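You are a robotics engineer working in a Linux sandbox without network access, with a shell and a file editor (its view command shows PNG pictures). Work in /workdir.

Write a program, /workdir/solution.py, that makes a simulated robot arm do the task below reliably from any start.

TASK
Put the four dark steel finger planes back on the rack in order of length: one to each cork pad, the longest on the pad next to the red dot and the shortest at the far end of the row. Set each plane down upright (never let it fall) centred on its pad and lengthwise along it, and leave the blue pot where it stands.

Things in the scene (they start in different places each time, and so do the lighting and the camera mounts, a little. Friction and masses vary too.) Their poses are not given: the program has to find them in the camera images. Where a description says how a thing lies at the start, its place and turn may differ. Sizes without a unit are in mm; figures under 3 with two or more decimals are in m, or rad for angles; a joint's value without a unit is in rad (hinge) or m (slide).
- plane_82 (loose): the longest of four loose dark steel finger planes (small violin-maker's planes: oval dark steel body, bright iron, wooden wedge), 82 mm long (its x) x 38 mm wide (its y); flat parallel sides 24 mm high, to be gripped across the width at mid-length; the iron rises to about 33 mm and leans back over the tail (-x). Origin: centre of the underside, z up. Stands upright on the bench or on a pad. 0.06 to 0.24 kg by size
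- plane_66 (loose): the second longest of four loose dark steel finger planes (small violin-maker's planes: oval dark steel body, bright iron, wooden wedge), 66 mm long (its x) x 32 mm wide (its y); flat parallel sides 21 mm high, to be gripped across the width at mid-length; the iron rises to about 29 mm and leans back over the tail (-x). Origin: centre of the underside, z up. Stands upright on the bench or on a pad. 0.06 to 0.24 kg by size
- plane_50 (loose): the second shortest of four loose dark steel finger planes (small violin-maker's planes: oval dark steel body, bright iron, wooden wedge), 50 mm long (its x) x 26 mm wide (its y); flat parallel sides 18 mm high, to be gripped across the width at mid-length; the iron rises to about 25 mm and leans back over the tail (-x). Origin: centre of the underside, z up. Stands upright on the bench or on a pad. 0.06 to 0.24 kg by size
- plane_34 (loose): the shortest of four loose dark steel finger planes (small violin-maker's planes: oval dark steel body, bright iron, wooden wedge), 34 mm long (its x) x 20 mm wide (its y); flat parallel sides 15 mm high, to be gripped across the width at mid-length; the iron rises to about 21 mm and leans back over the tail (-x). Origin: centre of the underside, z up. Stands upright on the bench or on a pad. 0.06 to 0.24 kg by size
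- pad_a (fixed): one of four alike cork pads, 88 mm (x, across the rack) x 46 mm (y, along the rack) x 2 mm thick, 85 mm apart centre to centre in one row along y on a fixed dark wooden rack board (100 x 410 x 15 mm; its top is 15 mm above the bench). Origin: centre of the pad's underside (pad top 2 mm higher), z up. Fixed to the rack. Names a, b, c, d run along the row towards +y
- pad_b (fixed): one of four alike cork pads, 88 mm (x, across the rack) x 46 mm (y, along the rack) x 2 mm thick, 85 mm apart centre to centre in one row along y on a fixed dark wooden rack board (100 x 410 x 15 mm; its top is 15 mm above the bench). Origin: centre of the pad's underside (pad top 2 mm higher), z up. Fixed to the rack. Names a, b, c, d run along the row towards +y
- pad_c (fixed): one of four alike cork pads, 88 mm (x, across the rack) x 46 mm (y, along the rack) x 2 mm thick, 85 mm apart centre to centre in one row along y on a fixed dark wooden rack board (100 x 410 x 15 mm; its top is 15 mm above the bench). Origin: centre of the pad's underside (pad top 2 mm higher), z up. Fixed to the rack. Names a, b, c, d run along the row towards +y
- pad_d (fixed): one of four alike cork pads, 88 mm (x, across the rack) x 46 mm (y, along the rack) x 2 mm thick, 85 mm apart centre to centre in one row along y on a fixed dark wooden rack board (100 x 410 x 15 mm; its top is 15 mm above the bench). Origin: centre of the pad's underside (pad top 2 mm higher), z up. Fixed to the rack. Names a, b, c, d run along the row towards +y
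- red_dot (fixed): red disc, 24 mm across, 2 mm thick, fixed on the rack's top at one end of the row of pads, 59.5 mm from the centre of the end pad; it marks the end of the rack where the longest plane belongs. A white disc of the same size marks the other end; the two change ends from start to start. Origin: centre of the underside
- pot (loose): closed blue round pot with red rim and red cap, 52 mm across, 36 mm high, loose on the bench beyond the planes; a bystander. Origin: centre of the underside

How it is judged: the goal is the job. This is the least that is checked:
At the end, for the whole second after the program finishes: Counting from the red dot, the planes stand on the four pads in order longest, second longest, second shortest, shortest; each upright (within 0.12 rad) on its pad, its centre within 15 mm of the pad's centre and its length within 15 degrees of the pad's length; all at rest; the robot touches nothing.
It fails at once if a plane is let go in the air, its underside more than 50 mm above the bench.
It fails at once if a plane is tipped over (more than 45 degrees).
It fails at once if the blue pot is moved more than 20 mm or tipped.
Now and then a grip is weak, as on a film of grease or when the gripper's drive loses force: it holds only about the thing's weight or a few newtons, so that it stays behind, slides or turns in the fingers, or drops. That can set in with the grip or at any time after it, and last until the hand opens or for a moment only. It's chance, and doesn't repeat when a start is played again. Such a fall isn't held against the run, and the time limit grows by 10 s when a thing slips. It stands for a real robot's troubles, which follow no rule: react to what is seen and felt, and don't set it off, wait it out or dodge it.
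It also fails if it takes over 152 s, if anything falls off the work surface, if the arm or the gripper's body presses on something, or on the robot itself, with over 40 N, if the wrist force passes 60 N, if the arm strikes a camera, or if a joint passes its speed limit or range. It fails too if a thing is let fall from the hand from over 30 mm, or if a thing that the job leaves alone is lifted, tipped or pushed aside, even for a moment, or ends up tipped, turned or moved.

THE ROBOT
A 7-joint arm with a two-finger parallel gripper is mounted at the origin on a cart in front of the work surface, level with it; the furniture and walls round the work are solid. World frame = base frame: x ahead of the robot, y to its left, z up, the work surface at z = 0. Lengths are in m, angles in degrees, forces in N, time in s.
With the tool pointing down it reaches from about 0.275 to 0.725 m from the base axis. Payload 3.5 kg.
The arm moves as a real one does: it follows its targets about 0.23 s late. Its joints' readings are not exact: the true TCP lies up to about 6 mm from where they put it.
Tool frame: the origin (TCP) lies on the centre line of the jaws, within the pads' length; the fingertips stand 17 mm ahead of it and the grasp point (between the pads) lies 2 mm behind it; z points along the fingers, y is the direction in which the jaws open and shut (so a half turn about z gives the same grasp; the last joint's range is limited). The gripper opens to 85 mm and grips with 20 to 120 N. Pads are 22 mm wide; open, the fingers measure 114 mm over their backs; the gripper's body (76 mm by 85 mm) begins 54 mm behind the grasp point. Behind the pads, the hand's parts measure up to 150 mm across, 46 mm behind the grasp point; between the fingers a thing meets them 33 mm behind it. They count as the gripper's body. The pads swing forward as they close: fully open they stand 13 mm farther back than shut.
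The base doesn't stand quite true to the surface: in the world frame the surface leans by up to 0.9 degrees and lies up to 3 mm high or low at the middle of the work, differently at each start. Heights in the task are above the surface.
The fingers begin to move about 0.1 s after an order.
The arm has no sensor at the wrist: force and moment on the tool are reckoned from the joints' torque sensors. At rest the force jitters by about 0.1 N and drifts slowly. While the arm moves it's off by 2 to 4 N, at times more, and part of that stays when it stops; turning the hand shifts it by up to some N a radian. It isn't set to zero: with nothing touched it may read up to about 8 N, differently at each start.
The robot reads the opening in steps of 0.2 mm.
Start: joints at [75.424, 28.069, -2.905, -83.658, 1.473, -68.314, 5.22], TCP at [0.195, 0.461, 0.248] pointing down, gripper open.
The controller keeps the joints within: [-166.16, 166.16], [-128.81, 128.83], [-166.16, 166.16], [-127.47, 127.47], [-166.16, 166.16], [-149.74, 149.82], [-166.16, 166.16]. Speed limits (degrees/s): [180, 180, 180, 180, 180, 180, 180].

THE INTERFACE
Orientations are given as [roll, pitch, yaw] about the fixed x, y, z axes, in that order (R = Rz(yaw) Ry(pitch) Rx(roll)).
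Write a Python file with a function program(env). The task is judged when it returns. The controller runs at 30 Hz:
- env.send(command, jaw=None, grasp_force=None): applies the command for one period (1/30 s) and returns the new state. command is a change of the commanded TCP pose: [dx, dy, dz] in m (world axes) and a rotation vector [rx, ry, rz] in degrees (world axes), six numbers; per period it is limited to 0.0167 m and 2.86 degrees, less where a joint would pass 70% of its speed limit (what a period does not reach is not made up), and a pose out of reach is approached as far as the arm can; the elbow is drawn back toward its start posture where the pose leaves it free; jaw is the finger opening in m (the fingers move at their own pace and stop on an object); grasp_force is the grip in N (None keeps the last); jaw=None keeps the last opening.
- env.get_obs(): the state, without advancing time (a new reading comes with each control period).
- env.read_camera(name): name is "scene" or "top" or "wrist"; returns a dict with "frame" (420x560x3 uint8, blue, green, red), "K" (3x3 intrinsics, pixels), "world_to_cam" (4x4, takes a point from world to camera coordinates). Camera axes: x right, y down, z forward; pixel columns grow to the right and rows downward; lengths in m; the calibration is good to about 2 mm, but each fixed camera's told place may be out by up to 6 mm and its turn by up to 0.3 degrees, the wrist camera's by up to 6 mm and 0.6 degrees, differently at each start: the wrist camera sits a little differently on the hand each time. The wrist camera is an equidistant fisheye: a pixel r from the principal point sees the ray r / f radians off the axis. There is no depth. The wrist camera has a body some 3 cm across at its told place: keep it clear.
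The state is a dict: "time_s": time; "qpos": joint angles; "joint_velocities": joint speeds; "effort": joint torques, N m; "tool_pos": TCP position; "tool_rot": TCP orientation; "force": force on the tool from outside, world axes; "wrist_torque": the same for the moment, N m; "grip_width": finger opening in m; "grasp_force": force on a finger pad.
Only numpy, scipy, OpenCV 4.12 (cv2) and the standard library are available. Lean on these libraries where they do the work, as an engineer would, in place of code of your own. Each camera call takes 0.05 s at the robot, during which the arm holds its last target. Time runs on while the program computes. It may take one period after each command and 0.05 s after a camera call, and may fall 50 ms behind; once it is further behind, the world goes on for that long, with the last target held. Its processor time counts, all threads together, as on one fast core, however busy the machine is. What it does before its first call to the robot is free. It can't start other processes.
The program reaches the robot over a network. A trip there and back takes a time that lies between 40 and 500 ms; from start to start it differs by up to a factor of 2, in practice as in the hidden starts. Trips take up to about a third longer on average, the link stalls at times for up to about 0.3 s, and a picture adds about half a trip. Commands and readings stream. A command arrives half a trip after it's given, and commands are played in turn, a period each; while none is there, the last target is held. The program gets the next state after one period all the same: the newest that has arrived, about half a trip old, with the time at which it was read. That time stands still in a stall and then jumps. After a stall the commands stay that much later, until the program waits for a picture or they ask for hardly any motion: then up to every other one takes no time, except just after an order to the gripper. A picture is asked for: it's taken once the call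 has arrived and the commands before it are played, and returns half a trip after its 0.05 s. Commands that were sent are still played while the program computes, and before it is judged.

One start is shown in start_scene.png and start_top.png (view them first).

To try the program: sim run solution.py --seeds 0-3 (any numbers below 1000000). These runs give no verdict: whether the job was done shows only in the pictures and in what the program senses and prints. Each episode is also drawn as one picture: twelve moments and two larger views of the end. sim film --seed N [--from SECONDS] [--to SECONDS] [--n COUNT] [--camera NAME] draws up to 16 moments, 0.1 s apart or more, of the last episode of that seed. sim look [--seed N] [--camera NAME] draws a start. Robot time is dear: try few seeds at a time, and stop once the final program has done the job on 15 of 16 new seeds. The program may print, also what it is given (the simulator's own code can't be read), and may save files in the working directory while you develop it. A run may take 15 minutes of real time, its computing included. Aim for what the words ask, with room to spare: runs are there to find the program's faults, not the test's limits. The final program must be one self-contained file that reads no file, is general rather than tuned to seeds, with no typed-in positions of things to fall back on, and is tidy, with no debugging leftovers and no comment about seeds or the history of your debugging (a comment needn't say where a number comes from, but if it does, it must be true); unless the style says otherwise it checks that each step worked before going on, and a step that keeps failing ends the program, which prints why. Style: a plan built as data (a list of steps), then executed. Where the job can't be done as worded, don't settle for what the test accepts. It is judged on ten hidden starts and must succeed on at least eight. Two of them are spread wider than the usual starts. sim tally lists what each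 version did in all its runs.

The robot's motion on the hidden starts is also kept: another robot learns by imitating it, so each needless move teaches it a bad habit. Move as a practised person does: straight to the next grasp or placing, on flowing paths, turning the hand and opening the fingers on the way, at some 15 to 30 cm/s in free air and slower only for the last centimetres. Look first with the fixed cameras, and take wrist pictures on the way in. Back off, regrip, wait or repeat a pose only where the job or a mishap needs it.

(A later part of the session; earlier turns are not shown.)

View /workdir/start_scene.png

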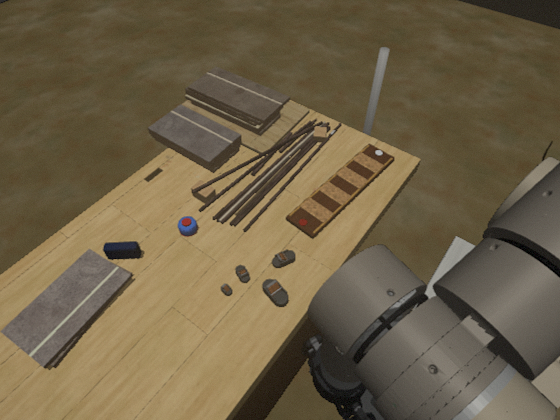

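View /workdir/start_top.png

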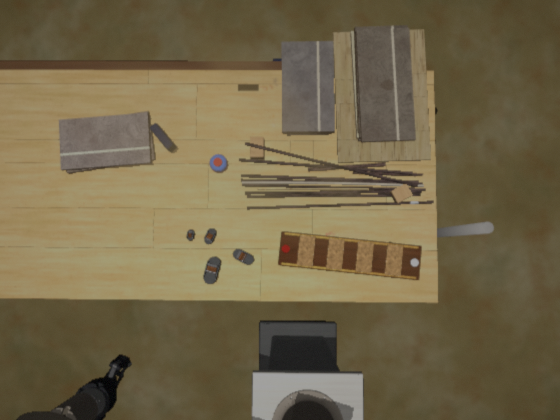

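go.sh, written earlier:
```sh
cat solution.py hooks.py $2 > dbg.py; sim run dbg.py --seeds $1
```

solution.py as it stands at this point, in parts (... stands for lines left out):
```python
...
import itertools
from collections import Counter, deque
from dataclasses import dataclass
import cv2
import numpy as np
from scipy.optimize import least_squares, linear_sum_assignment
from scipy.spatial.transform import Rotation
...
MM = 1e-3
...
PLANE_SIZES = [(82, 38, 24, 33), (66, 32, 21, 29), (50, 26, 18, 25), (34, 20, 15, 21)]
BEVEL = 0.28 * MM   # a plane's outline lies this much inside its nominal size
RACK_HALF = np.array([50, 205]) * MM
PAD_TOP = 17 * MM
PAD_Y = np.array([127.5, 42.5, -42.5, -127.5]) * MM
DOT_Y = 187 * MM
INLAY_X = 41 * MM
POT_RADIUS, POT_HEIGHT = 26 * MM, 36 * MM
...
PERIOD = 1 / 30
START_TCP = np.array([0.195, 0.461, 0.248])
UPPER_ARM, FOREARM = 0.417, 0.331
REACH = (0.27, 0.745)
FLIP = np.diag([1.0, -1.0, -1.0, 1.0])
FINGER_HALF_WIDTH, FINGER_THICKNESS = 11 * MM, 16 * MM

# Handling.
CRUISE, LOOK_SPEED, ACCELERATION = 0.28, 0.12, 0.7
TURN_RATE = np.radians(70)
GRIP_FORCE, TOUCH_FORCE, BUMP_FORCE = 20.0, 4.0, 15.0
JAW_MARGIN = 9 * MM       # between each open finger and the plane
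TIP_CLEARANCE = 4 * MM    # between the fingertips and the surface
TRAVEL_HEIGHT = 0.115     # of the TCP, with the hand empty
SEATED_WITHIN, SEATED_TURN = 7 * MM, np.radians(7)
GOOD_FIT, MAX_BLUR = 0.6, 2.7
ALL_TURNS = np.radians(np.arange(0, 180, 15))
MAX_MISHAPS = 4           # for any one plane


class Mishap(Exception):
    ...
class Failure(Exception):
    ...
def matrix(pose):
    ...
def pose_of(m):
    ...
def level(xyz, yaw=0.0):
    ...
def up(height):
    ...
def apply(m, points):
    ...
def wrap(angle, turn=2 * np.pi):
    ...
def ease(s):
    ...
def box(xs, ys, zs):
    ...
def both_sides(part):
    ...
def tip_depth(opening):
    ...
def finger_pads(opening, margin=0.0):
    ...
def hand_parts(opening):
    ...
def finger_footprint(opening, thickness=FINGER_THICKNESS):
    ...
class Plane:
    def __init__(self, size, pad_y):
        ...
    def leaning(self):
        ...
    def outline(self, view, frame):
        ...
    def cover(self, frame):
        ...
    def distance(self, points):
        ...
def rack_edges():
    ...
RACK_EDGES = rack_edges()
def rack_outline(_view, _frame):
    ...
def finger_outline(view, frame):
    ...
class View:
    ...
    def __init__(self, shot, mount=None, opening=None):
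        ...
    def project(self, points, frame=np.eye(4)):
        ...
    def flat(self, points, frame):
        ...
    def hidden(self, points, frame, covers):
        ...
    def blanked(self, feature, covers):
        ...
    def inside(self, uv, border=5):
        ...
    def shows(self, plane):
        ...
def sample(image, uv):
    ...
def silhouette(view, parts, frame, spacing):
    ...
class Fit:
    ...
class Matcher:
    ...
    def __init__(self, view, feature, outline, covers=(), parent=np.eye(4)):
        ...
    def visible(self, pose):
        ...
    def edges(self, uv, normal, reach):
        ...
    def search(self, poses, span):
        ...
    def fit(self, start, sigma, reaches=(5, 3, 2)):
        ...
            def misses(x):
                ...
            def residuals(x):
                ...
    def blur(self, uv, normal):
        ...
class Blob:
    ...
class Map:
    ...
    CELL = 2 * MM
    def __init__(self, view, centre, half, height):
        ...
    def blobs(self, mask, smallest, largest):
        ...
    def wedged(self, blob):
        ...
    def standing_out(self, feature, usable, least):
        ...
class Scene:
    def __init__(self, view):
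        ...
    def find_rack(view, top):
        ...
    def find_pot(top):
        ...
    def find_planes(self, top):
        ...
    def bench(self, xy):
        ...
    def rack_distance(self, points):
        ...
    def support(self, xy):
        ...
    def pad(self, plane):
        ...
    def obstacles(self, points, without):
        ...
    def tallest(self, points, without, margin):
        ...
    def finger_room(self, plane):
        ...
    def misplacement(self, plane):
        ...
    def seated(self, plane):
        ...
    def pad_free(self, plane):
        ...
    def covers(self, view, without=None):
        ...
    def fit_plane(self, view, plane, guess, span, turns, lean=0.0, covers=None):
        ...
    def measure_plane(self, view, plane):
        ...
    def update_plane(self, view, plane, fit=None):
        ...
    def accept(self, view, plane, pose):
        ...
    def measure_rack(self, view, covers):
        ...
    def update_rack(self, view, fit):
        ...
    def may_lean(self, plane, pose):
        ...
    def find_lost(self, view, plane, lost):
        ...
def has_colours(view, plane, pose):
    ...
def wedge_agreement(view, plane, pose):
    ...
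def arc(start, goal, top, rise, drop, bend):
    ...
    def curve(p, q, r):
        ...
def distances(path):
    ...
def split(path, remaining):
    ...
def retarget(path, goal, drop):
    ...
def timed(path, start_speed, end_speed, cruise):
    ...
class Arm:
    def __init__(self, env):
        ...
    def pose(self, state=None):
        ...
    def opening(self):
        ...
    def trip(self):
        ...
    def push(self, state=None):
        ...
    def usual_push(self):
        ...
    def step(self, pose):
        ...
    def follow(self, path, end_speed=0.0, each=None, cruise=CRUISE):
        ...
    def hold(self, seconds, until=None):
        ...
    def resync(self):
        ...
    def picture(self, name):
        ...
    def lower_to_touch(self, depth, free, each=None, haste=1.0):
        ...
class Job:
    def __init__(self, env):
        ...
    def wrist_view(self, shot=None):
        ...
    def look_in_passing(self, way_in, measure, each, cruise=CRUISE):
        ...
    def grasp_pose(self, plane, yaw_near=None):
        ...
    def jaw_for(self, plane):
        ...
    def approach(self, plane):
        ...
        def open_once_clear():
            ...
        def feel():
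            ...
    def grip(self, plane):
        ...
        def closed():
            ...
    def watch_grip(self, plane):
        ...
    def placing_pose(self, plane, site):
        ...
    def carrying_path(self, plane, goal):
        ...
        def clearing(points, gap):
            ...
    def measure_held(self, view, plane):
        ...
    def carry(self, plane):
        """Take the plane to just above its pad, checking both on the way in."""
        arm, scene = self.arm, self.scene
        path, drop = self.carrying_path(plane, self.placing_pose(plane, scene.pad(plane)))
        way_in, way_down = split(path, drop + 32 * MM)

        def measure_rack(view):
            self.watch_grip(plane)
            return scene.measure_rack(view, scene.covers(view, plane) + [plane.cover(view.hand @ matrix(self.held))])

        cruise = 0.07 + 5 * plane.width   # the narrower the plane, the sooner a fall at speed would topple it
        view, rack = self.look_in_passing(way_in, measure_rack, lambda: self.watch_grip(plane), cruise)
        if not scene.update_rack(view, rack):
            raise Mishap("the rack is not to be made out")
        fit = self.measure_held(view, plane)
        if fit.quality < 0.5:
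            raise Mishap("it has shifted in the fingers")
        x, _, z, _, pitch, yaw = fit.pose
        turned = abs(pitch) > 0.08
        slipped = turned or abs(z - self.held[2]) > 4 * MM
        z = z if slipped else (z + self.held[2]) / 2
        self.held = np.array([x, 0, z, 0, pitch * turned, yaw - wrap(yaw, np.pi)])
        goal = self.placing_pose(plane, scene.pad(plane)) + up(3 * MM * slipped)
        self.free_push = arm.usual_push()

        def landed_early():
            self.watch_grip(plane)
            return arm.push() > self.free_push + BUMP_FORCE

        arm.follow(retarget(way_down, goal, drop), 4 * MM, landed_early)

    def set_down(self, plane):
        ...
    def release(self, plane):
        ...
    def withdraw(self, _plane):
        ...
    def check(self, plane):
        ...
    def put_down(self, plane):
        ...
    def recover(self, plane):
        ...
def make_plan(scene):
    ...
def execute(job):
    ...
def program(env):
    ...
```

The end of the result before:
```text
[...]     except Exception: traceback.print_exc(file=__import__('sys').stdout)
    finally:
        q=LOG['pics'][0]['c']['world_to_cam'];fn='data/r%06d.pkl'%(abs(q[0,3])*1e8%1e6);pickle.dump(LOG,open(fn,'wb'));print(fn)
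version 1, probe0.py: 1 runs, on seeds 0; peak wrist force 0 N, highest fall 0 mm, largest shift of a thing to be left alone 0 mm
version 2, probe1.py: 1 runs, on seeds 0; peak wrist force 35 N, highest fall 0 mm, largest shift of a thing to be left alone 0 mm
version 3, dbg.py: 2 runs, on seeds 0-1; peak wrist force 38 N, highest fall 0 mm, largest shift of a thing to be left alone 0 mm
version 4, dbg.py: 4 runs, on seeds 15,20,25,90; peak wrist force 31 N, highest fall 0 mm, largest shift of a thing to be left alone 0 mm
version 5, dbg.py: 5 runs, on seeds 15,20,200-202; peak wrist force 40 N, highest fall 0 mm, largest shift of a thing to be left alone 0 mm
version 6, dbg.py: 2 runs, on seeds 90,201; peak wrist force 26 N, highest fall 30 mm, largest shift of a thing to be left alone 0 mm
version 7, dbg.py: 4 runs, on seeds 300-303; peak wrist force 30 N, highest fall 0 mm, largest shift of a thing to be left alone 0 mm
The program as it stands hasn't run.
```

```bash
cd /workdir && sed -n 350,620p solution.py
```

```bash
cd /workdir && sed -n 620,865p solution.py
```

```text
                r = misses(x) / (0.2 * reach)
                return np.r_[np.sign(r) * np.sqrt(np.log1p(r * r)), x]

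            x = least_squares(residuals, (pose - start)[free] / sigma[free], method="lm", ftol=1e-3, max_nfev=60).x
            miss = np.abs(misses(x))
        count, near = (miss < 1).sum(), np.exp(-(miss / 0.5) ** 2).sum()
        return Fit(pose, count, count / len(points), near / len(points), self.blur(uv, normal))

    def blur(self, uv, normal):
        blue = sample(self.view.image, uv[:, None] + np.arange(-5, 5.1, 0.5)[:, None] * normal[:, None])[..., 0]
        step, steepest = np.abs(blue[:, 0] - blue[:, -1]), np.abs(blue[:, 6:-4] - blue[:, 4:-6]).max(1)
        clear = step > 15
        return np.median(step[clear] / (steepest[clear] + 1)) if clear.any() else 0.0


@dataclass
class Blob:
    centre: np.ndarray
    yaw: float
    length: float
    width: float
    cells: np.ndarray


class Map:
    """A picture redrawn as seen from straight above, for things at a given height."""
    CELL = 2 * MM

    def __init__(self, view, centre, half, height):
        self.origin = np.asarray(centre) - half
        xs, ys = (o + np.arange(int(2 * h / self.CELL)) * self.CELL for o, h in zip(self.origin, half))
        points = np.dstack([*np.meshgrid(xs, ys), np.full((len(ys), len(xs)), height)])
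        uv = view.project(points)
        self.valid = view.inside(uv)
        self.steel, self.red = sample(view.steel, uv), sample(view.red, uv)
        self.points = points

    def blobs(self, mask, smallest, largest):
        """Centre, direction, length, width and cells of each patch within the areas given in mm^2."""
        contours, _ = cv2.findContours(mask.astype(np.uint8), cv2.RETR_EXTERNAL, cv2.CHAIN_APPROX_SIMPLE)
        for contour in contours:
            hull = cv2.convexHull(contour)
            m = cv2.moments(hull)
            if smallest < m["m00"] * (self.CELL / MM) ** 2 < largest:
                spread, axes = np.linalg.eigh(np.array([[m["mu20"], m["mu11"]], [m["mu11"], m["mu02"]]]) / m["m00"])
                width, length = (3.85 * np.sqrt(spread) + 1) * self.CELL
                centre = self.origin + np.array([m["m10"], m["m01"]]) / m["m00"] * self.CELL
                cells = cv2.fillConvexPoly(np.zeros(mask.shape, np.uint8), hull, 1) > 0
                yield Blob(centre, np.arctan2(axes[1, 1], axes[0, 1]), length, width, cells)

    def wedged(self, blob):
        """Whether a patch is redder in the middle than at both ends."""
        along = (self.points[blob.cells][:, :2] - blob.centre) @ [np.cos(blob.yaw), np.sin(blob.yaw)] / blob.length
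        red, ends = self.red[blob.cells], (along < -0.25, along > 0.25)
        if not all(end.any() for end in ends):
            return False
        wedge = np.percentile(red[np.abs(along) < 0.25], 85)
        return wedge > max(0.15, *(np.median(red[end]) + 0.06 for end in ends))

    def standing_out(self, feature, usable, least):
        """Where a feature rises above the bench round about, by about half of its nearby peak."""
        coarse = (cv2.resize(feature, None, fx=1 / 3, fy=1 / 3) * 100 + 128).clip(0, 255).astype(np.uint8)
        local = cv2.resize(cv2.medianBlur(coarse, 25), feature.shape[::-1]) / 100 - 1.28
        bench = np.maximum(local, np.median(feature[self.valid][::7]) - 0.05)
        contrast = np.where(usable, feature - bench, 0).astype(np.float32)
        return contrast > np.maximum(least, 0.45 * cv2.dilate(contrast, np.ones((27, 27))))


# ------------------------------------------------------------------ what is known of the scene

class Scene:
    def __init__(self, view):
        self.planes = [Plane(size, y) for size, y in zip(PLANE_SIZES, PAD_Y)]
        self.heights = []   # (x, y, z, sigma) of the bench as measured
        self.rack_seen = False
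        top = Map(view, (0.55, 0.0), np.array([0.35, 0.78]), 15 * MM)   # all that the arm reaches ahead of it
        self.rack = self.find_rack(view, top)
        self.pot = self.find_pot(top)
        self.find_planes(top)

    @staticmethod
    def find_rack(view, top):
        """Try every direction from every red spot for the rack's pattern."""
        points, tangents = (a[::2] for a in RACK_EDGES)
        inward = 6 * MM * np.cross(tangents, [0, 0, 1])
        yaws = np.radians(np.arange(360))
        turns = Rotation.from_euler("z", yaws).as_matrix()
        inner, outer = ((points + side * inward - [0, DOT_Y, 0]) @ turns.transpose(0, 2, 1) for side in (1, -1))
        redness = top.red - cv2.morphologyEx(top.red, cv2.MORPH_OPEN, np.ones((17, 17)))
        red = top.valid & (redness > np.maximum(0.2, 0.5 * cv2.dilate(redness, np.ones((15, 15)))))
        matcher, fits = Matcher(view, view.wood, rack_outline), []
        for dot in top.blobs(red, 200, 800):
            spot = np.r_[dot.centre, 0]
            fall = sample(view.wood, view.project(spot + inner)) - sample(view.wood, view.project(spot + outer))
            i = fall.clip(-0.15, 0.15).mean(1).argmax()
            fits.append(matcher.fit(level(spot - turns[i, :, 1] * DOT_Y, yaws[i]), [0.01, 0.01, 0, 0, 0, 0.05], (3, 2)))
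        best = max(fits, key=lambda fit: fit.quality, default=Fit(None))
        if best.quality < GOOD_FIT:
            raise Failure("the rack and its red dot are not to be seen")
        return best.pose

    @staticmethod
    def find_pot(top):
        rings = [b for b in top.blobs((top.steel > 0.25) & top.valid, 1200, 3500) if b.length < 1.3 * b.width]
        return max(rings, key=lambda b: top.red[b.cells].max()).centre if rings else None

    def find_planes(self, top):
        """Planes are the grey patches with a reddish wedge; their sizes tell them apart."""
        xy = top.points[..., :2]
        usable = top.valid & (np.linalg.norm(xy, axis=2) > REACH[0]) & (np.linalg.norm(xy, axis=2) < REACH[1] + 0.08)
        usable &= np.linalg.norm(xy - apply(matrix(self.rack), np.array([0, -DOT_Y, PAD_TOP]))[:2], axis=2) > 18 * MM
        if self.pot is not None:
            usable &= np.linalg.norm(xy - self.pot, axis=2) > POT_RADIUS + 6 * MM
        off_rack = self.rack_distance(top.points.reshape(-1, 3)).reshape(usable.shape) > 5 * MM
        mask = top.standing_out(top.steel, usable, 0.075) | top.standing_out(top.red, usable & off_rack, 0.09)
        mask = cv2.morphologyEx(mask.astype(np.uint8), cv2.MORPH_CLOSE, np.ones((3, 3)))
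        blobs = [blob for blob in top.blobs(mask, 150, 4500) if top.wedged(blob)]
        misfit = np.array([[abs(np.log(b.length / p.length)) + abs(np.log(b.width / p.width)) for b in blobs]
                           for p in self.planes])
        rows, columns = linear_sum_assignment(misfit)
        if len(rows) < len(self.planes) or misfit[rows, columns].max() > 1.2:
            raise Failure("the four planes are not all to be seen")
        for plane, column in zip(self.planes, columns):
            centre = blobs[column].centre
            plane.pose = level(np.r_[centre, self.support(centre)], blobs[column].yaw)

    def bench(self, xy):
        """Height of the bench: a nearly level plane through the measurements."""
        rows, values = [np.diag(1 / np.array([5 * MM, 0.012, 0.012]))], [np.zeros(3)]
        for x, y, z, sigma in self.heights:
            rows.append(np.array([[1, x - xy[0], y - xy[1]]]) / sigma)
            values.append([z / sigma])
        return np.linalg.lstsq(np.vstack(rows), np.concatenate(values), rcond=None)[0][0]

    def rack_distance(self, points):
        beyond = np.abs(apply(np.linalg.inv(matrix(self.rack)), points)[:, :2]) - RACK_HALF
        return np.linalg.norm(beyond.clip(0), axis=1) + beyond.max(1).clip(None, 0)

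    def support(self, xy):
        """Height of what a plane at this place stands on."""
        if self.rack_distance(np.r_[xy, 0][None])[0] > 0:
            return self.bench(xy)
        rack = matrix(self.rack)
        return apply(rack, np.r_[apply(np.linalg.inv(rack), np.r_[xy, 0])[:2], PAD_TOP])[2]

    def pad(self, plane):
        return level(apply(matrix(self.rack), np.array([0, plane.pad_y, PAD_TOP])), wrap(self.rack[5], np.pi))

    def obstacles(self, points, without):
        """For each thing but one plane, its top's height and its least distance from the points."""
        things = [(p.pose[2] + p.height, p.distance(points).min()) for p in self.planes if p is not without]
        things.append((self.bench(self.rack[:2]) + PAD_TOP, self.rack_distance(points).min()))
        if self.pot is not None:
            distance = np.linalg.norm(points[:, :2] - self.pot, axis=1).min() - POT_RADIUS
            things.append((self.bench(self.pot) + POT_HEIGHT, distance))
        return things

    def tallest(self, points, without, margin):
        return max([top for top, distance in self.obstacles(points, without) if distance < margin], default=-1.0)

    def finger_room(self, plane):
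        """How far each finger can stand off the plane's side."""
        points = apply(matrix(plane.pose), finger_footprint(plane.width))
        return min([d for top, d in self.obstacles(points, plane) if top > plane.pose[2] + TIP_CLEARANCE], default=1.0)

    def misplacement(self, plane):
        pad = self.pad(plane)
        return np.linalg.norm(plane.pose[:2] - pad[:2]), abs(wrap(plane.pose[5] - pad[5], np.pi))

    def seated(self, plane):
        distance, turn = self.misplacement(plane)
        return distance < SEATED_WITHIN and turn < SEATED_TURN and np.hypot(*plane.pose[3:5]) < 0.1

    def pad_free(self, plane):
        points = apply(matrix(self.pad(plane)), np.vstack([plane.sole, finger_footprint(plane.width)]))
        return all(p.distance(points).min() > 4 * MM for p in self.planes if p is not plane)

    def covers(self, view, without=None):
        near = [p for p in self.planes if p is not without and view.inside(view.project(p.pose[:3]), -30)]
        return view.hand_covers + [p.cover(matrix(p.pose)) for p in near]

    def fit_plane(self, view, plane, guess, span, turns, lean=0.0, covers=None):
        """Look for a plane near a guess, either way round."""
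        matcher = Matcher(view, view.plane, plane.outline, covers or view.hand_covers)
        start = matcher.search([guess + level([0, 0, 0], turn) for turn in turns], span)
        sigma = [0.01, 0.01, 5 * MM, lean, lean, 0.2]
        fits = [matcher.fit(start + level([0, 0, 0], turn), sigma) for turn in (0, np.pi)]
        return max(fits, key=lambda fit: fit.closeness + 0.15 * wedge_agreement(view, plane, fit.pose))

    def measure_plane(self, view, plane):
        """Fit a plane that should stand about where it was last seen."""
        span, turns = (10 * MM, [0]) if plane.seen else (24 * MM, [-0.2, 0, 0.2])
        fit = self.fit_plane(view, plane, plane.pose, span, turns, 0.1 * plane.leaning)
        if fit.quality < 0.8 and not plane.seen:
            fit = max(fit, self.fit_plane(view, plane, plane.pose, span, ALL_TURNS), key=lambda f: f.quality)
        return fit

    def update_plane(self, view, plane, fit=None):
        """Take over a plane's measured pose, if it is credible; say whether it is."""
        fit = fit or self.measure_plane(view, plane)
        if fit.quality < GOOD_FIT or abs(fit.pose[2] - plane.pose[2]) > 20 * MM:
            return False
        first, before = not any(p.seen for p in self.planes), plane.pose[:2].copy()
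        self.accept(view, plane, fit.pose)
        if first:   # the top camera's error is common to all it saw
            others = [p.pose for p in self.planes if p is not plane] + [self.rack] + [self.pot] * (self.pot is not None)
            for place in others:
                place[:2] += plane.pose[:2] - before
        return True

    def accept(self, view, plane, pose):
        """Take over a measured pose, moved along the line of sight to the surface it stands on."""
        plane.pose, plane.seen = pose, True
        if plane.leaning:
            pose[2] = max(pose[2], self.bench(pose[:2]))
            return
        sight = pose[:3] + [0, 0, plane.side / 2] - np.linalg.inv(view.to_cam)[:3, 3]
        if self.rack_distance(pose[None, :3])[0] > 0:   # a depth from apparent size
            self.heights.append((*pose[:3], 0.0014 * (sight @ sight) / plane.length))
        pose[:3] += sight * (self.support(pose[:2]) - pose[2]) / sight[2]

    def measure_rack(self, view, covers):
        matcher = Matcher(view, view.wood, rack_outline, covers)
        start = matcher.search([self.rack], 8 * MM if self.rack_seen else 22 * MM)
        return matcher.fit(start, [0.01, 0.01, 6 * MM, 0.01, 0.01, 0.03])

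    def update_rack(self, view, fit):
        """Take over the rack's measured pose, if it is credible; say whether it is."""
        if fit.quality < GOOD_FIT:
            return False
        self.rack, self.rack_seen = fit.pose, True
        below = view.hand[:2, 3]
        if self.rack_distance(view.hand[None, :3, 3])[0] < 0:
            self.heights.append((*below, self.support(below) - PAD_TOP, 1.5 * MM))
        return True

    def may_lean(self, plane, pose):
        """Whether a plane in this place lies across the rack's edge or against another plane."""
        points = apply(matrix(pose), plane.sole)
        edge = self.rack_distance(points)
        return edge.min() < 0 < edge.max() or any(p.distance(points).min() < 0 for p in self.planes if p is not plane)

    def find_lost(self, view, plane, lost):
        """Search for a plane from below the hand outwards; it may lean on something."""
        covers = view.hand_covers + [p.cover(matrix(p.pose)) for p in self.planes if p not in lost]
        blanked = Matcher(view, view.blanked(view.plane, covers), plane.outline)
        offsets = sorted(itertools.product(np.arange(-2, 3) * 60 * MM, repeat=2), key=np.linalg.norm)
        best = Fit(None)
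        for xy in [plane.pose[:2]] + list(view.hand[:2, 3] + offsets):
            start = blanked.search([level(np.r_[xy, self.support(xy)], turn) for turn in ALL_TURNS], 33 * MM)
            for height in {self.bench(start[:2]), self.support(start[:2])}:
                guess = level(np.r_[start[:2], height], start[5])
                fit = self.fit_plane(view, plane, guess, 10 * MM, [0], covers=covers)
                if 0.3 < fit.quality < 0.85 and self.may_lean(plane, fit.pose):
                    leaning = self.fit_plane(view, plane, fit.pose, 3 * MM, [0], 0.2, covers)
                    fit = leaning if leaning.quality > fit.quality + 0.1 else fit
                credible = fit.count > 45 and abs(fit.pose[2] - height) < 20 * MM and has_colours(view, plane, fit.pose)
                if credible and fit.quality > best.quality:
                    best = fit
            if best.quality > 0.85:
                break
        if best.quality > GOOD_FIT:
            self.accept(view, plane, best.pose)
        return best.quality > GOOD_FIT


def has_colours(view, plane, pose):
    """Whether the picture shows steel at the plane's ends and a wooden wedge between."""
    line = box(np.linspace(-0.42, 0.42, 22) * plane.length, [0], [0.8 * plane.side])
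    uv = view.project(line, matrix(pose))[None]
    steel, red = sample(view.steel, uv)[0], sample(view.red, uv)[0]
```

```text
    steel, red = sample(view.steel, uv)[0], sample(view.red, uv)[0]
    return (steel > -0.2).mean() > 0.3 and (red[3:-3] > 0.3).any()


def wedge_agreement(view, plane, pose):
    """From -1 to 1, whether the wedge's place speaks for the plane being this way round.

    Seen from above, the wedge lies behind the middle of the long planes and ahead of it on the shortest.
    """
    xs = np.linspace(-1, 1, 31) * min(0.9 * plane.side, 0.36 * plane.length)
    points = box(xs, np.linspace(-0.12, 0.12, 3) * plane.width, [plane.side])
    wood = sample(view.red, view.project(points, matrix(pose))[None])[0] > 0.3
    expected = 0.1 * (50 * MM - plane.length)
    return np.tanh(points[wood, 0].mean() * expected / (2 * MM) ** 2) if wood.any() else 0.0


# ------------------------------------------------------------------ motion

def arc(start, goal, top, rise, drop, bend):
    """A path up, across and down with rounded corners; rise and drop are its upright ends.

    The hand turns on the way across, and bend is the greatest length of a corner.
    """
    a, b = start[:3], goal[:3]
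    over_a, over_b = np.r_[a[:2], max(top, a[2])], np.r_[b[:2], max(top, b[2])]
    across = over_b - over_a
    corner = across * min(0.5, bend / (np.linalg.norm(across) + 1e-9))
    a1, b1 = np.r_[a[:2], min(a[2] + rise, over_a[2])], np.r_[b[:2], min(b[2] + drop, over_b[2])]
    t = np.linspace(0, 1, 40)[:, None]

    def curve(p, q, r):
        return (1 - t) ** 2 * p + 2 * t * (1 - t) * q + t ** 2 * r

    middle = np.vstack([curve(a1, over_a, over_a + corner), curve(over_b - corner, over_b, b1)])
    points = np.vstack([a, middle, b])
    s = distances(points)
    even = np.linspace(0, s[-1], int(s[-1] / (1.5 * MM)) + 3)
    turned = ease((even - s[1]) / (s[-2] - s[1] + 1e-9))[:, None]
    xyz = np.stack([np.interp(even, s, c) for c in points.T], 1)
    return np.hstack([xyz, start[3:] + turned * (goal[3:] - start[3:])])


def distances(path):
    return np.r_[0, np.cumsum(np.linalg.norm(np.diff(path[:, :3], axis=0), axis=1))]


def split(path, remaining):
    s = distances(path)
    i = min(np.searchsorted(s, s[-1] - remaining), len(path) - 3)
    return path[:i + 1], path[i:]


def retarget(path, goal, drop):
    """Bend a path to a new goal, finishing the change before its last upright stretch."""
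    s = distances(path)
    return path + ease(s / max(s[-1] - drop, 0.3 * s[-1]))[:, None] * (goal - path[-1])


def timed(path, start_speed, end_speed, cruise):
    """One pose per period along a path, within the limits of reach, speed, turning and acceleration."""
    path = path.copy()
    path[:, :2] *= np.minimum(1, np.sqrt(REACH[1] ** 2 - path[:, 2] ** 2) / np.hypot(path[:, 0], path[:, 1]))[:, None]
    s = distances(path)
    ds = np.diff(s) + 1e-9
    stretch = ((path[:, :3] ** 2).sum(1) - UPPER_ARM ** 2 - FOREARM ** 2) / (2 * UPPER_ARM * FOREARM)
    elbow = np.arccos(stretch.clip(-1, 0.98))
    turning = np.maximum(np.linalg.norm(np.diff(path[:, 3:], axis=0), axis=1), np.abs(np.diff(elbow)))
    v = np.minimum(cruise, TURN_RATE * ds / (turning + 1e-9))
    v = np.minimum(np.r_[start_speed, v], np.r_[v, end_speed])
    heading = np.diff(path[:, :3], axis=0) / ds[:, None]
    curvature = np.linalg.norm(np.diff(heading, axis=0), axis=1) / ds[1:]
    v[1:-1] = np.minimum(v[1:-1], np.sqrt(1.5 * ACCELERATION / (curvature + 1e-9)))
    v = np.minimum(v, np.minimum(start_speed + 0.04 + 6 * s, end_speed + 0.03 + 4.5 * (s[-1] - s)))
    for i in range(len(ds)):
        v[i + 1] = min(v[i + 1], np.sqrt(v[i] ** 2 + 2 * ACCELERATION * ds[i]))
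    for i in reversed(range(len(ds))):
        v[i] = min(v[i], np.sqrt(v[i + 1] ** 2 + 2 * ACCELERATION * ds[i]))
    t = np.r_[0, np.cumsum(2 * ds / (v[1:] + v[:-1] + 1e-9))]
    ticks = np.linspace(0, t[-1], int(t[-1] / PERIOD) + 2)[1:]
    return np.stack([np.interp(ticks, t, c) for c in path.T], 1)


class Arm:
    def __init__(self, env):
        self.env, self.state = env, env.get_obs()
        self.target = level(self.pose()[:3], self.pose()[5])
        if np.linalg.norm(self.target[:3] - START_TCP) < 0.012:   # commands count from the start pose, not its reading
            self.target[:3] = START_TCP
        self.jaw, self.speed = None, 0.0
        self.history = deque([self.state], 15)
        self.picture_times = []

    def pose(self, state=None):
        state = state or self.state
        return pose_of(matrix(np.r_[state["tool_pos"], np.radians(state["tool_rot"])]) @ FLIP)

    @property
    def opening(self):
        return self.state["grip_width"]

    @property
    def trip(self):
        """Time for a message to the robot and back."""
        return max(0.04, (np.median(self.picture_times) - 0.05) / 1.5)

    def push(self, state=None):
        return (state or self.state)["force"][2]

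    def usual_push(self):
        return np.median([self.push(state) for state in self.history])

    def step(self, pose):
        turn = Rotation.from_euler("xyz", pose[3:]) * Rotation.from_euler("xyz", self.target[3:]).inv()
        command = np.r_[pose[:3] - self.target[:3], turn.as_rotvec(degrees=True)]
        self.state = self.env.send(command, jaw=self.jaw, grasp_force=GRIP_FORCE)
        self.target, self.speed = np.array(pose), np.linalg.norm(command[:3]) / PERIOD
        self.history.append(self.state)

    def follow(self, path, end_speed=0.0, each=None, cruise=CRUISE):
        """Follow a path; each is called every period and cuts it short by returning True."""
        if len(path) > 1:
            for pose in timed(path, self.speed, end_speed, cruise):
                self.step(pose)
                if each and each():
                    return

    def hold(self, seconds, until=None):
        for _ in range(round(seconds / PERIOD)):
            self.step(self.target)
            if until and until():
                return True
        return False

    def resync(self):
        """At rest: count from where the hand is if it fell short of its commands, which aren't made up."""
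        error = self.pose() - self.target
        error[3:] = wrap(error[3:])
        if np.linalg.norm(error[:3]) > 7 * MM or np.linalg.norm(error[3:]) > 0.03:
            self.target = self.target + error

    def picture(self, name):
        before = self.env.get_obs()["time_s"]
        shot = self.env.read_camera(name)
        self.state = self.env.get_obs()
        self.picture_times.append(self.state["time_s"] - before)
        return shot

    def lower_to_touch(self, depth, free, each=None, haste=1.0):
        """Sink until the hand is borne, slowly enough for the link's delay; say whether it is.

        free is the upward force that was read a moment ago with nothing touched.
        """
        speed, floor = haste * 1.3 * MM / (0.38 + self.trip), self.target[2] - depth
        free = min(free + 4, np.percentile([self.push(state) for state in self.history], 80))
        while self.target[2] > floor:
            stalled = self.history[-1]["time_s"] == self.history[-3]["time_s"]
            self.step(self.target - up(0 if stalled else speed * PERIOD))
            if each:
                each()
            if min(self.push(), self.push(self.history[-2])) > free + TOUCH_FORCE:
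                self.step(self.target + up(np.clip(self.pose()[2] - self.target[2], 0, 15 * MM) + 0.5 * MM))
                return True
            free += 0.06 * np.clip(self.push() - free, -1, 1)   # follow the reading's drift
        return False


# ------------------------------------------------------------------ the steps

class Job:
    def __init__(self, env):
        self.arm = Arm(env)
        top = self.arm.picture("top")
        wrist = self.arm.picture("wrist")
        self.told_mount = np.linalg.inv(wrist["world_to_cam"] @ matrix(self.arm.pose()))
        self.mount_error = None
        self.blurs = False     # whether the wrist camera needs a still hand
        self.held = None       # the gripped plane's pose in the hand frame
        self.free_push = 0.0   # the upward force read just before a placing
        self.overview = None   # the last picture of the whole rack
        self.scene = Scene(View(top))
        self.wrist_view(wrist)

    def wrist_view(self, shot=None):
        """A wrist picture whose camera is placed by where it sees the fingers."""
        view = View(shot or self.arm.picture("wrist"), self.told_mount, self.arm.opening)
        if self.mount_error is None and self.held is None:
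            matcher = Matcher(view, view.dark, finger_outline, parent=view.hand)
            start = matcher.search([up(z * MM) for z in range(-8, 9, 2)], 9 * MM)
            fit = matcher.fit(start, [5 * MM, 5 * MM, 5 * MM, 0, 0, 0.01], (3, 2, 2))
            if fit.quality > 0.68:
                self.mount_error = matrix(level(fit.pose[:3]))
        if self.mount_error is not None:
            view.to_cam = view.to_cam @ view.hand @ self.mount_error @ np.linalg.inv(view.hand)
        return view

    def look_in_passing(self, way_in, measure, each, cruise=CRUISE):
        """Follow a path and measure at its end; the hand stops only if its pictures are poor."""
        self.arm.follow(way_in, 0.0 if self.blurs else LOOK_SPEED, each, cruise)
        self.arm.hold(0.15 * self.blurs)
        view = self.wrist_view()
        fit = measure(view)
        if fit.quality < GOOD_FIT or fit.blur > MAX_BLUR and not self.blurs:
            self.blurs |= fit.blur > MAX_BLUR
            self.arm.hold(0.15)
            view = self.wrist_view()
            fit = measure(view)
        return view, fit

    def grasp_pose(self, plane, yaw_near=None):
        """The hand across the plane's middle, the way round that needs the least turning."""
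        x, y, z = apply(matrix(plane.pose), np.array([0, 0, plane.side / 2])) - [0, 0, plane.side / 2]
        if yaw_near is None:
            facing, now, then = np.arctan2(y, x), self.arm.target[5], self.scene.pad(plane)[5]
            yaws = [facing + wrap(plane.pose[5] + turn - facing) for turn in (0, np.pi)]
            within_range = [a for a in yaws if abs(a - facing) < np.radians(140)]
            yaw = min(within_range, key=lambda a: abs(a - now) + abs(a - then))
        else:
            yaw = yaw_near + wrap(plane.pose[5] - yaw_near, np.pi)
        if np.hypot(x, y) > REACH[1]:
            raise Failure(f"{plane.name} is out of reach")
        tips, rack_top = z + TIP_CLEARANCE, self.scene.bench((x, y)) + PAD_TOP
        for thickness, lowest in ((FINGER_THICKNESS, rack_top - 7 * MM), (7 * MM, rack_top)):   # the tips are thinner
            fingers = apply(matrix(level([x, y, 0], yaw)), finger_footprint(self.jaw_for(plane), thickness))
            if self.scene.rack_distance(fingers).min() < 0:
                tips = max(tips, lowest)
        return level([x, y, tips + tip_depth(plane.width)], yaw)

    def jaw_for(self, plane):
        return plane.width + 2 * np.clip(self.scene.finger_room(plane) - 2 * MM, 4 * MM, JAW_MARGIN)

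    def approach(self, plane):
        """Fly to the plane, measure it on the way in and come down round it."""
        arm, scene = self.arm, self.scene
        goal, drop = self.grasp_pose(plane), 35 * MM
        clear = min(arm.target[2] + 28 * MM, TRAVEL_HEIGHT - 10 * MM)
        way_in, way_down = split(arc(arm.target, goal, TRAVEL_HEIGHT, 30 * MM, drop, 0.1), 72 * MM)

        def open_once_clear():
            if arm.target[2] > clear:
                arm.jaw = plane.width + 2 * JAW_MARGIN

        view, fit = self.look_in_passing(way_in, lambda v: scene.measure_plane(v, plane), open_once_clear)
        if not scene.update_plane(view, plane, fit):
            raise Mishap("it is not where it was seen")
        for other in scene.planes:
            if not other.seen and view.shows(other):
```

```bash
cd /workdir && cmp solution.py v1.py; sim run solution.py --seeds 400-403
```

```text
seed 400: ran (35.83 s, 0.38 s of it while the program computed)
  peaks (forces smoothed over 0.04 s; joint_speed as a share of its limit): {'wrist_N': 19.03, 'joint_speed': 0.36}
  printed:
    Done: the four planes stand on their pads in order.
seed 401: ran (33.77 s, 0.33 s of it while the program computed)
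  peaks (forces smoothed over 0.04 s; joint_speed as a share of its limit): {'wrist_N': 26.93, 'joint_speed': 0.38}
  printed:
    Done: the four planes stand on their pads in order.
seed 402: ran (32.93 s, 0.37 s of it while the program computed)
  peaks (forces smoothed over 0.04 s; joint_speed as a share of its limit): {'wrist_N': 24.83, 'joint_speed': 0.52}
  printed:
    Done: the four planes stand on their pads in order.
seed 403: ran (39.78 s, 0.3 s of it while the program computed)
  peaks (forces smoothed over 0.04 s; joint_speed as a share of its limit): {'wrist_N': 45.97, 'joint_speed': 0.43}
  printed:
    21.0 s, carry plane_50: it slipped from the fingers.
    Done: the four planes stand on their pads in order.
seed 400 drawn, picture: /workdir/pics/film_23_400.png
seed 401 drawn, picture: /workdir/pics/film_23_401.png
seed 402 drawn, picture: /workdir/pics/film_23_402.png
seed 403 drawn, picture: /workdir/pics/film_23_403.png
4 run
```

View /workdir/pics/film_23_403.png

View /workdir/pics/film_23_400.png

```bash
cd /workdir && sim tally | tail -2
```

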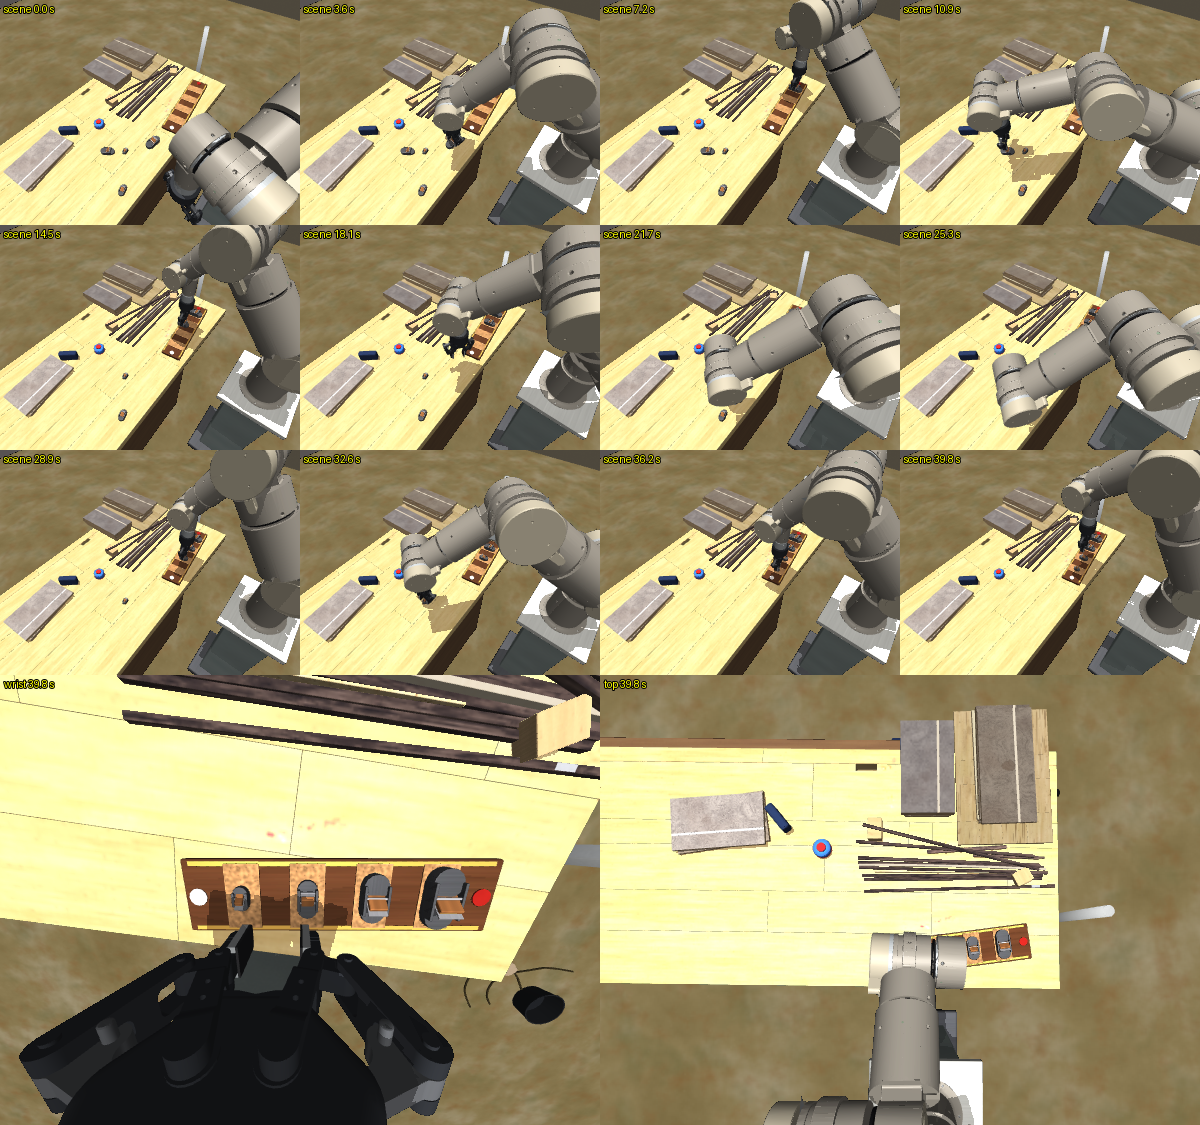

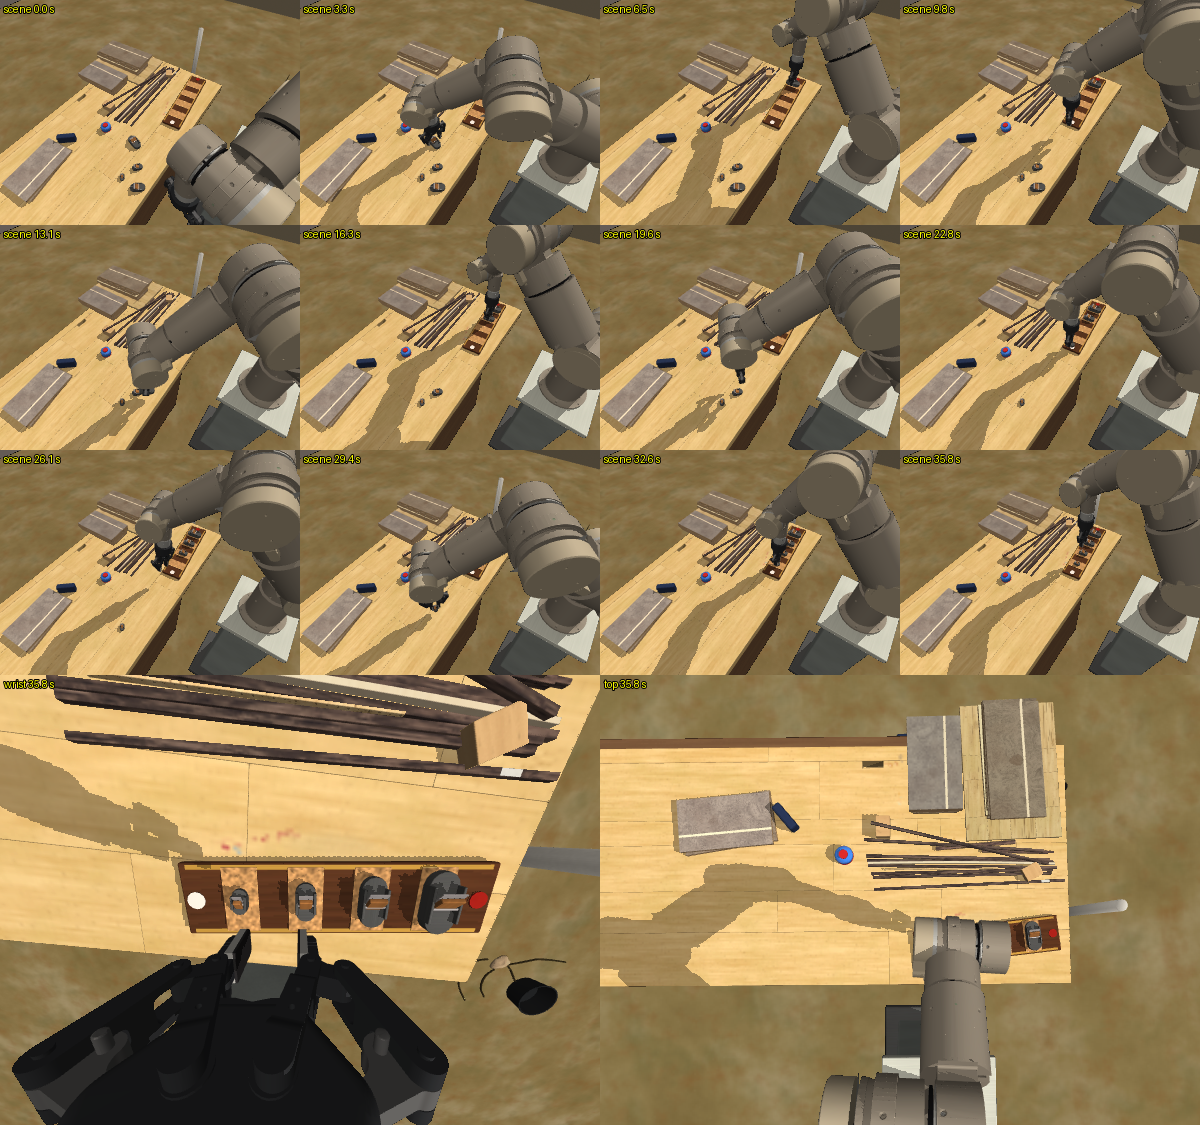

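```text
version 7, dbg.py: 4 runs, on seeds 300-303; peak wrist force 30 N, highest fall 0 mm, largest shift of a thing to be left alone 0 mm
version 8, solution.py as it stands: 4 runs, on seeds 400-403; peak wrist force 46 N, highest fall 0 mm, largest shift of a thing to be left alone 0 mm
```

```bash
cd /workdir && sh go.sh 403; cat tr.py
```

```text
seed 403: ran (38.47 s, 0.4 s of it while the program computed)
  peaks (forces smoothed over 0.04 s; joint_speed as a share of its limit): {'wrist_N': 21.33, 'joint_speed': 0.43}
  printed:
    start 0.3 trip 0.07 mount [ 0.8 -4.1  1.1] read [193.4 461.2 248. ]
       fit plane_82 [466.1 222.9   3.9   0.    0.   82. ] 0.91 0.74 1.7
       fit plane_34 [542.3 338.1   3.7   0.    0.   92.8] 0.99 0.74 1.9
    3.6 grip plane_82 37.5 held [ -0.7   0.  -21.3   0.    0.1   0. ] err [ 0.1  0.7  1.5 -0.1] dFz 8.7
       rack [464.4 -89.9   2.3   0.3   0.  187.8] 0.99 1.9
       held [ -1.9   0.3 -24.4   0.   -0.1   0.3] 0.91 0.65 2.2
    6.9 touch-pred 0.2 steps 16
    7.4 released [ 1.  -0.3 -0.1 -0.1] peak dFz 24.6
       fit plane_66 [607.9 389.7   0.1   0.    0.   34.9] 0.96 0.76 1.6
       fit plane_50 [426.1 485.4  -3.    0.    0.  105.4] 0.94 0.71 2.0
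    11.6 grip plane_66 31.5 held [ -0.3   0.  -22.2   0.    0.1   0. ] err [-0.1  0.6  1.8 -0. ] dFz 1.8
       rack [464.5 -89.2   2.6   0.4   0.1 187.8] 0.97 1.9
       held [ -1.2   0.3 -23.5   0.   -0.9  -0. ] 0.96 0.65 2.4
    15.5 touch-pred 0.1 steps 19
    15.9 released [ 0.1 -0.2 -0.6  0.4] peak dFz 16.9
       fit plane_50 [427.5 480.8   7.9   0.    0.  286. ] 0.89 0.7 2.0
    20.2 grip plane_50 25.4 held [ -0.5   0.  -21.4   0.    0.   -0. ] err [-0.  -0.5  0.6 -0.1] dFz 6.1
       rack [464.2 -88.6   3.    0.4   0.2 187.7] 1.0 1.8
       held [ -1.3   0.2 -24.    0.    2.2 180.1] 0.9 0.58 1.8
    24.3 touch-pred 0.7 steps 14
    24.9 released [ -0.1  -0.6  -0.8 180.8] peak dFz 23.6
       fit plane_34 [542.8 338.5   4.    0.    0.   92.2] 0.99 0.79 1.5
    28.3 grip plane_34 19.3 held [  0.1   0.  -22.6   0.    0.   -0. ] err [ 0.2 -0.1  1.5 -0.1] dFz 2.0
       rack [464.1 -88.    2.7   0.4   0.1 187.8] 1.0 1.9
       held [ -1.6   0.4 -26.6   0.    0.6   1. ] 0.98 0.76 1.8
    34.6 touch-pred -7.0 steps 105
    35.2 released [ 1.5 -0.3 -0.7  1.6] peak dFz 14.2
       rack [465.3 -89.    3.3   0.4   0.5 187.8] 0.98 1.8
       fit plane_82 [ 483.  -215.5   19.5    0.     0.     7.7] 0.88 0.64 1.3
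       fit plane_66 [ 471.  -131.1   18.6    0.     0.     6.9] 0.98 0.69 2.0
       fit plane_50 [460.3 -46.6  24.1   0.    0.  367.3] 0.98 0.77 1.3
       fit plane_34 [449.5  37.5  18.4   0.    0.    9. ] 1.0 0.75 1.4
    37.0 final [array([1.4, 0.1]), array([1. , 0.9]), array([0.4, 0.5]), array([1.9, 1.2])]
    Done: the four planes stand on their pads in order.
    data/r810664.pkl
seed 403 drawn, picture: /workdir/pics/film_24_403.png
1 run
import pickle,sys,numpy as np
np.set_printoptions(suppress=True,linewidth=200,precision=1)
L=pickle.load(open(sys.argv[1],'rb'));S=L['steps'];cmd=np.cumsum([s[0][:3] for s in S],0)+[.195,.461,.248]
M={m[2]:m[:2] for m in L['marks']}
for i,(c,j,o) in enumerate(S):
    if float(sys.argv[2])<o['time_s']<float(sys.argv[3]) and (i%int(sys.argv[4])==0 or i in M): print(round(o['time_s'],2),'cmd',cmd[i]*1e3,'v',round(np.linalg.norm(c[:3])*30,3),'err',(o['tool_pos']-cmd[i])*1e3,'F',o['force'],'w',round(o['grip_width']*1e3,1),round(o['grasp_force'],1),M.get(i,''))
```

```bash
cd /workdir && ls -t data/r*.pkl | head -12; cat > td.py <<'E'
import pickle,sys,numpy as np
for fn in sys.argv[1:]:
    L=pickle.load(open(fn,'rb'));S=L['steps'];cmd=np.cumsum([s[0][:3] for s in S],0)+[.195,.461,.248]
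    M=L['marks'];F=np.array([s[2]['force'][2] for s in S]);Z=np.array([s[2]['tool_pos'][2] for s in S])
    for k,m in enumerate(M[:-1]):
        if m[0]=='set_down' and M[k+1][0]=='release':
            prior=M[k-1][4][2]*1e3;avg=m[4][2]*1e3;i,j=m[2],M[k+1][2]
            free=np.median(F[i-15:i]);pk=i+np.argmax(F[i:j+12])
            print(fn[5:12],m[1],'prior %.1f meas %.1f'%(prior,2*avg-prior),'contact-goal %.1f'%((Z[j-1]-cmd[i-1,2])*1e3),'steps',j-i,'peak %.0f'%(F[pk]-free),'deepest cmd %.1f'%((cmd[i:j,2].min()-Z[j-1])*1e3))
E
python3 td.py $(ls -t data/r*.pkl | head -12)
```

```text
data/r810664.pkl
data/r003223.pkl
data/r932353.pkl
data/r879312.pkl
data/r891230.pkl
data/r375067.pkl
data/r257207.pkl
data/r550586.pkl
data/r090154.pkl
data/r824975.pkl
data/r893677.pkl
data/r166299.pkl
r810664 plane_82 prior -21.3 meas -24.4 contact-goal 0.2 steps 16 peak 24 deepest cmd -1.5
r810664 plane_66 prior -22.2 meas -23.5 contact-goal 0.1 steps 19 peak 17 deepest cmd -1.7
r810664 plane_50 prior -21.4 meas -24.0 contact-goal 0.7 steps 14 peak 23 deepest cmd -1.9
r810664 plane_34 prior -22.6 meas -26.6 contact-goal -7.0 steps 105 peak 16 deepest cmd -1.8
r003223 plane_34 prior -22.5 meas -26.1 contact-goal -0.5 steps 23 peak 15 deepest cmd -1.6
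r003223 plane_50 prior -22.5 meas -23.7 contact-goal -0.9 steps 25 peak 17 deepest cmd -1.3
r003223 plane_66 prior -22.0 meas -22.6 contact-goal -0.6 steps 24 peak 17 deepest cmd -1.5
r003223 plane_82 prior -20.8 meas -22.6 contact-goal -0.6 steps 24 peak 17 deepest cmd -1.4
r932353 plane_34 prior -22.5 meas -25.4 contact-goal -7.0 steps 93 peak 14 deepest cmd -1.6
r932353 plane_50 prior -22.6 meas -22.5 contact-goal -5.9 steps 94 peak 15 deepest cmd -2.2
r932353 plane_66 prior -21.5 meas -21.2 contact-goal -0.5 steps 22 peak 14 deepest cmd -1.5
r932353 plane_82 prior -21.5 meas -21.9 contact-goal -0.5 steps 22 peak 16 deepest cmd -1.5
r879312 plane_82 prior -21.5 meas -24.0 contact-goal -0.9 steps 19 peak 13 deepest cmd -0.9
r879312 plane_66 prior -21.9 meas -21.5 contact-goal -1.2 steps 30 peak 13 deepest cmd -1.5
r879312 plane_50 prior -22.4 meas -19.5 contact-goal -4.6 steps 73 peak 16 deepest cmd -2.0
r879312 plane_34 prior -22.9 meas -25.5 contact-goal -2.1 steps 38 peak 13 deepest cmd -1.4
r891230 plane_82 prior -21.7 meas -23.6 contact-goal 0.1 steps 18 peak 28 deepest cmd -1.6
r891230 plane_66 prior -21.9 meas -23.1 contact-goal 0.2 steps 15 peak 28 deepest cmd -1.5
r891230 plane_50 prior -22.4 meas -23.5 contact-goal 0.1 steps 22 peak 30 deepest cmd -1.8
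r891230 plane_34 prior -22.5 meas -23.3 contact-goal 0.5 steps 16 peak 21 deepest cmd -1.8
r375067 plane_66 prior -22.0 meas -51.0 contact-goal 9.7 steps 14 peak 21 deepest cmd -10.9
r375067 plane_82 prior -18.8 meas -19.8 contact-goal 10.1 steps 11 peak 8 deepest cmd -11.0
r375067 plane_50 prior -19.5 meas -21.6 contact-goal 8.5 steps 21 peak 10 deepest cmd -10.2
r550586 plane_34 prior -23.0 meas -25.0 contact-goal -2.3 steps 30 peak 17 deepest cmd -1.2
r550586 plane_50 prior -22.5 meas -23.5 contact-goal -2.2 steps 30 peak 14 deepest cmd -1.2
r550586 plane_66 prior -22.2 meas -21.3 contact-goal -1.3 steps 27 peak 19 deepest cmd -1.8
r550586 plane_82 prior -21.2 meas -21.2 contact-goal -1.0 steps 24 peak 17 deepest cmd -1.8
r090154 plane_34 prior -22.3 meas -26.2 contact-goal 0.3 steps 14 peak 32 deepest cmd -1.9
r090154 plane_50 prior -22.5 meas -23.5 contact-goal -0.8 steps 22 peak 17 deepest cmd -1.8
r090154 plane_66 prior -21.7 meas -22.2 contact-goal -0.1 steps 16 peak 17 deepest cmd -1.8
r090154 plane_82 prior -21.4 meas -21.7 contact-goal -0.5 steps 18 peak 15 deepest cmd -1.6
r824975 plane_34 prior -23.0 meas -26.9 contact-goal -0.4 steps 16 peak 22 deepest cmd -1.6
r824975 plane_50 prior -21.7 meas -23.6 contact-goal 0.0 steps 22 peak 21 deepest cmd -2.4
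r893677 plane_34 prior -23.0 meas -25.5 contact-goal -1.2 steps 33 peak 36 deepest cmd -2.3
r893677 plane_50 prior -22.7 meas -23.1 contact-goal -1.1 steps 24 peak 21 deepest cmd -1.8
r893677 plane_66 prior -21.9 meas -21.6 contact-goal -0.0 steps 16 peak 23 deepest cmd -1.9
r893677 plane_82 prior -20.5 meas -21.7 contact-goal 0.6 steps 14 peak 28 deepest cmd -2.3
r166299 plane_34 prior -23.9 meas -23.9 contact-goal -6.1 steps 76 peak 15 deepest cmd -1.5
r166299 plane_50 prior -23.4 meas -23.4 contact-goal -5.8 steps 63 peak 19 deepest cmd -1.6
r166299 plane_66 prior -22.6 meas -22.6 contact-goal -3.8 steps 46 peak 5 deepest cmd -1.5
r166299 plane_82 prior -22.1 meas -22.1 contact-goal -2.2 steps 35 peak 20 deepest cmd -1.6
```

```bash
cd /workdir && python3 - <<'E'
s=open('solution.py').read()
s=s.replace("up(3 * MM * slipped)","up(LANDING_GAP * (2.5 if slipped else 1))")
s=s.replace("TRAVEL_HEIGHT = 0.115","LANDING_GAP = 1.3 * MM    # between a carried plane and its pad, left to the search by touch\nTRAVEL_HEIGHT = 0.115")
open('solution.py','w').write(s)
E
diff v1.py solution.py; cp solution.py v2.py; sim run solution.py --seeds 404-407
```

```text
45a46
> LANDING_GAP = 1.3 * MM    # between a carried plane and its pad, left to the search by touch
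956c957
<         goal = self.placing_pose(plane, scene.pad(plane)) + up(3 * MM * slipped)
---
>         goal = self.placing_pose(plane, scene.pad(plane)) + up(LANDING_GAP * (2.5 if slipped else 1))
seed 404: ran (40.29 s, 0.39 s of it while the program computed)
  peaks (forces smoothed over 0.04 s; joint_speed as a share of its limit): {'wrist_N': 21.06, 'joint_speed': 0.37}
  printed:
    4.0 s, carry plane_82: it slipped from the fingers.
    Done: the four planes stand on their pads in order.
seed 405: ran (39.17 s, 0.41 s of it while the program computed)
  peaks (forces smoothed over 0.04 s; joint_speed as a share of its limit): {'wrist_N': 24.35, 'joint_speed': 0.26}
  printed:
    Done: the four planes stand on their pads in order.
seed 406: ran (46.53 s, 0.4 s of it while the program computed)
  peaks (forces smoothed over 0.04 s; joint_speed as a share of its limit): {'wrist_N': 25.53, 'joint_speed': 0.33}
  printed:
    25.4 s, carry plane_50: it slipped from the fingers.
    Done: the four planes stand on their pads in order.
seed 407: ran (44.94 s, 0.41 s of it while the program computed)
  peaks (forces smoothed over 0.04 s; joint_speed as a share of its limit): {'wrist_N': 30.23, 'joint_speed': 0.43}
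  printed:
    4.1 s, carry plane_34: it slipped from the fingers.
    Done: the four planes stand on their pads in order.
seed 404 drawn, picture: /workdir/pics/film_28_404.png
seed 405 drawn, picture: /workdir/pics/film_28_405.png
seed 406 drawn, picture: /workdir/pics/film_28_406.png
seed 407 drawn, picture: /workdir/pics/film_28_407.png
4 run
```

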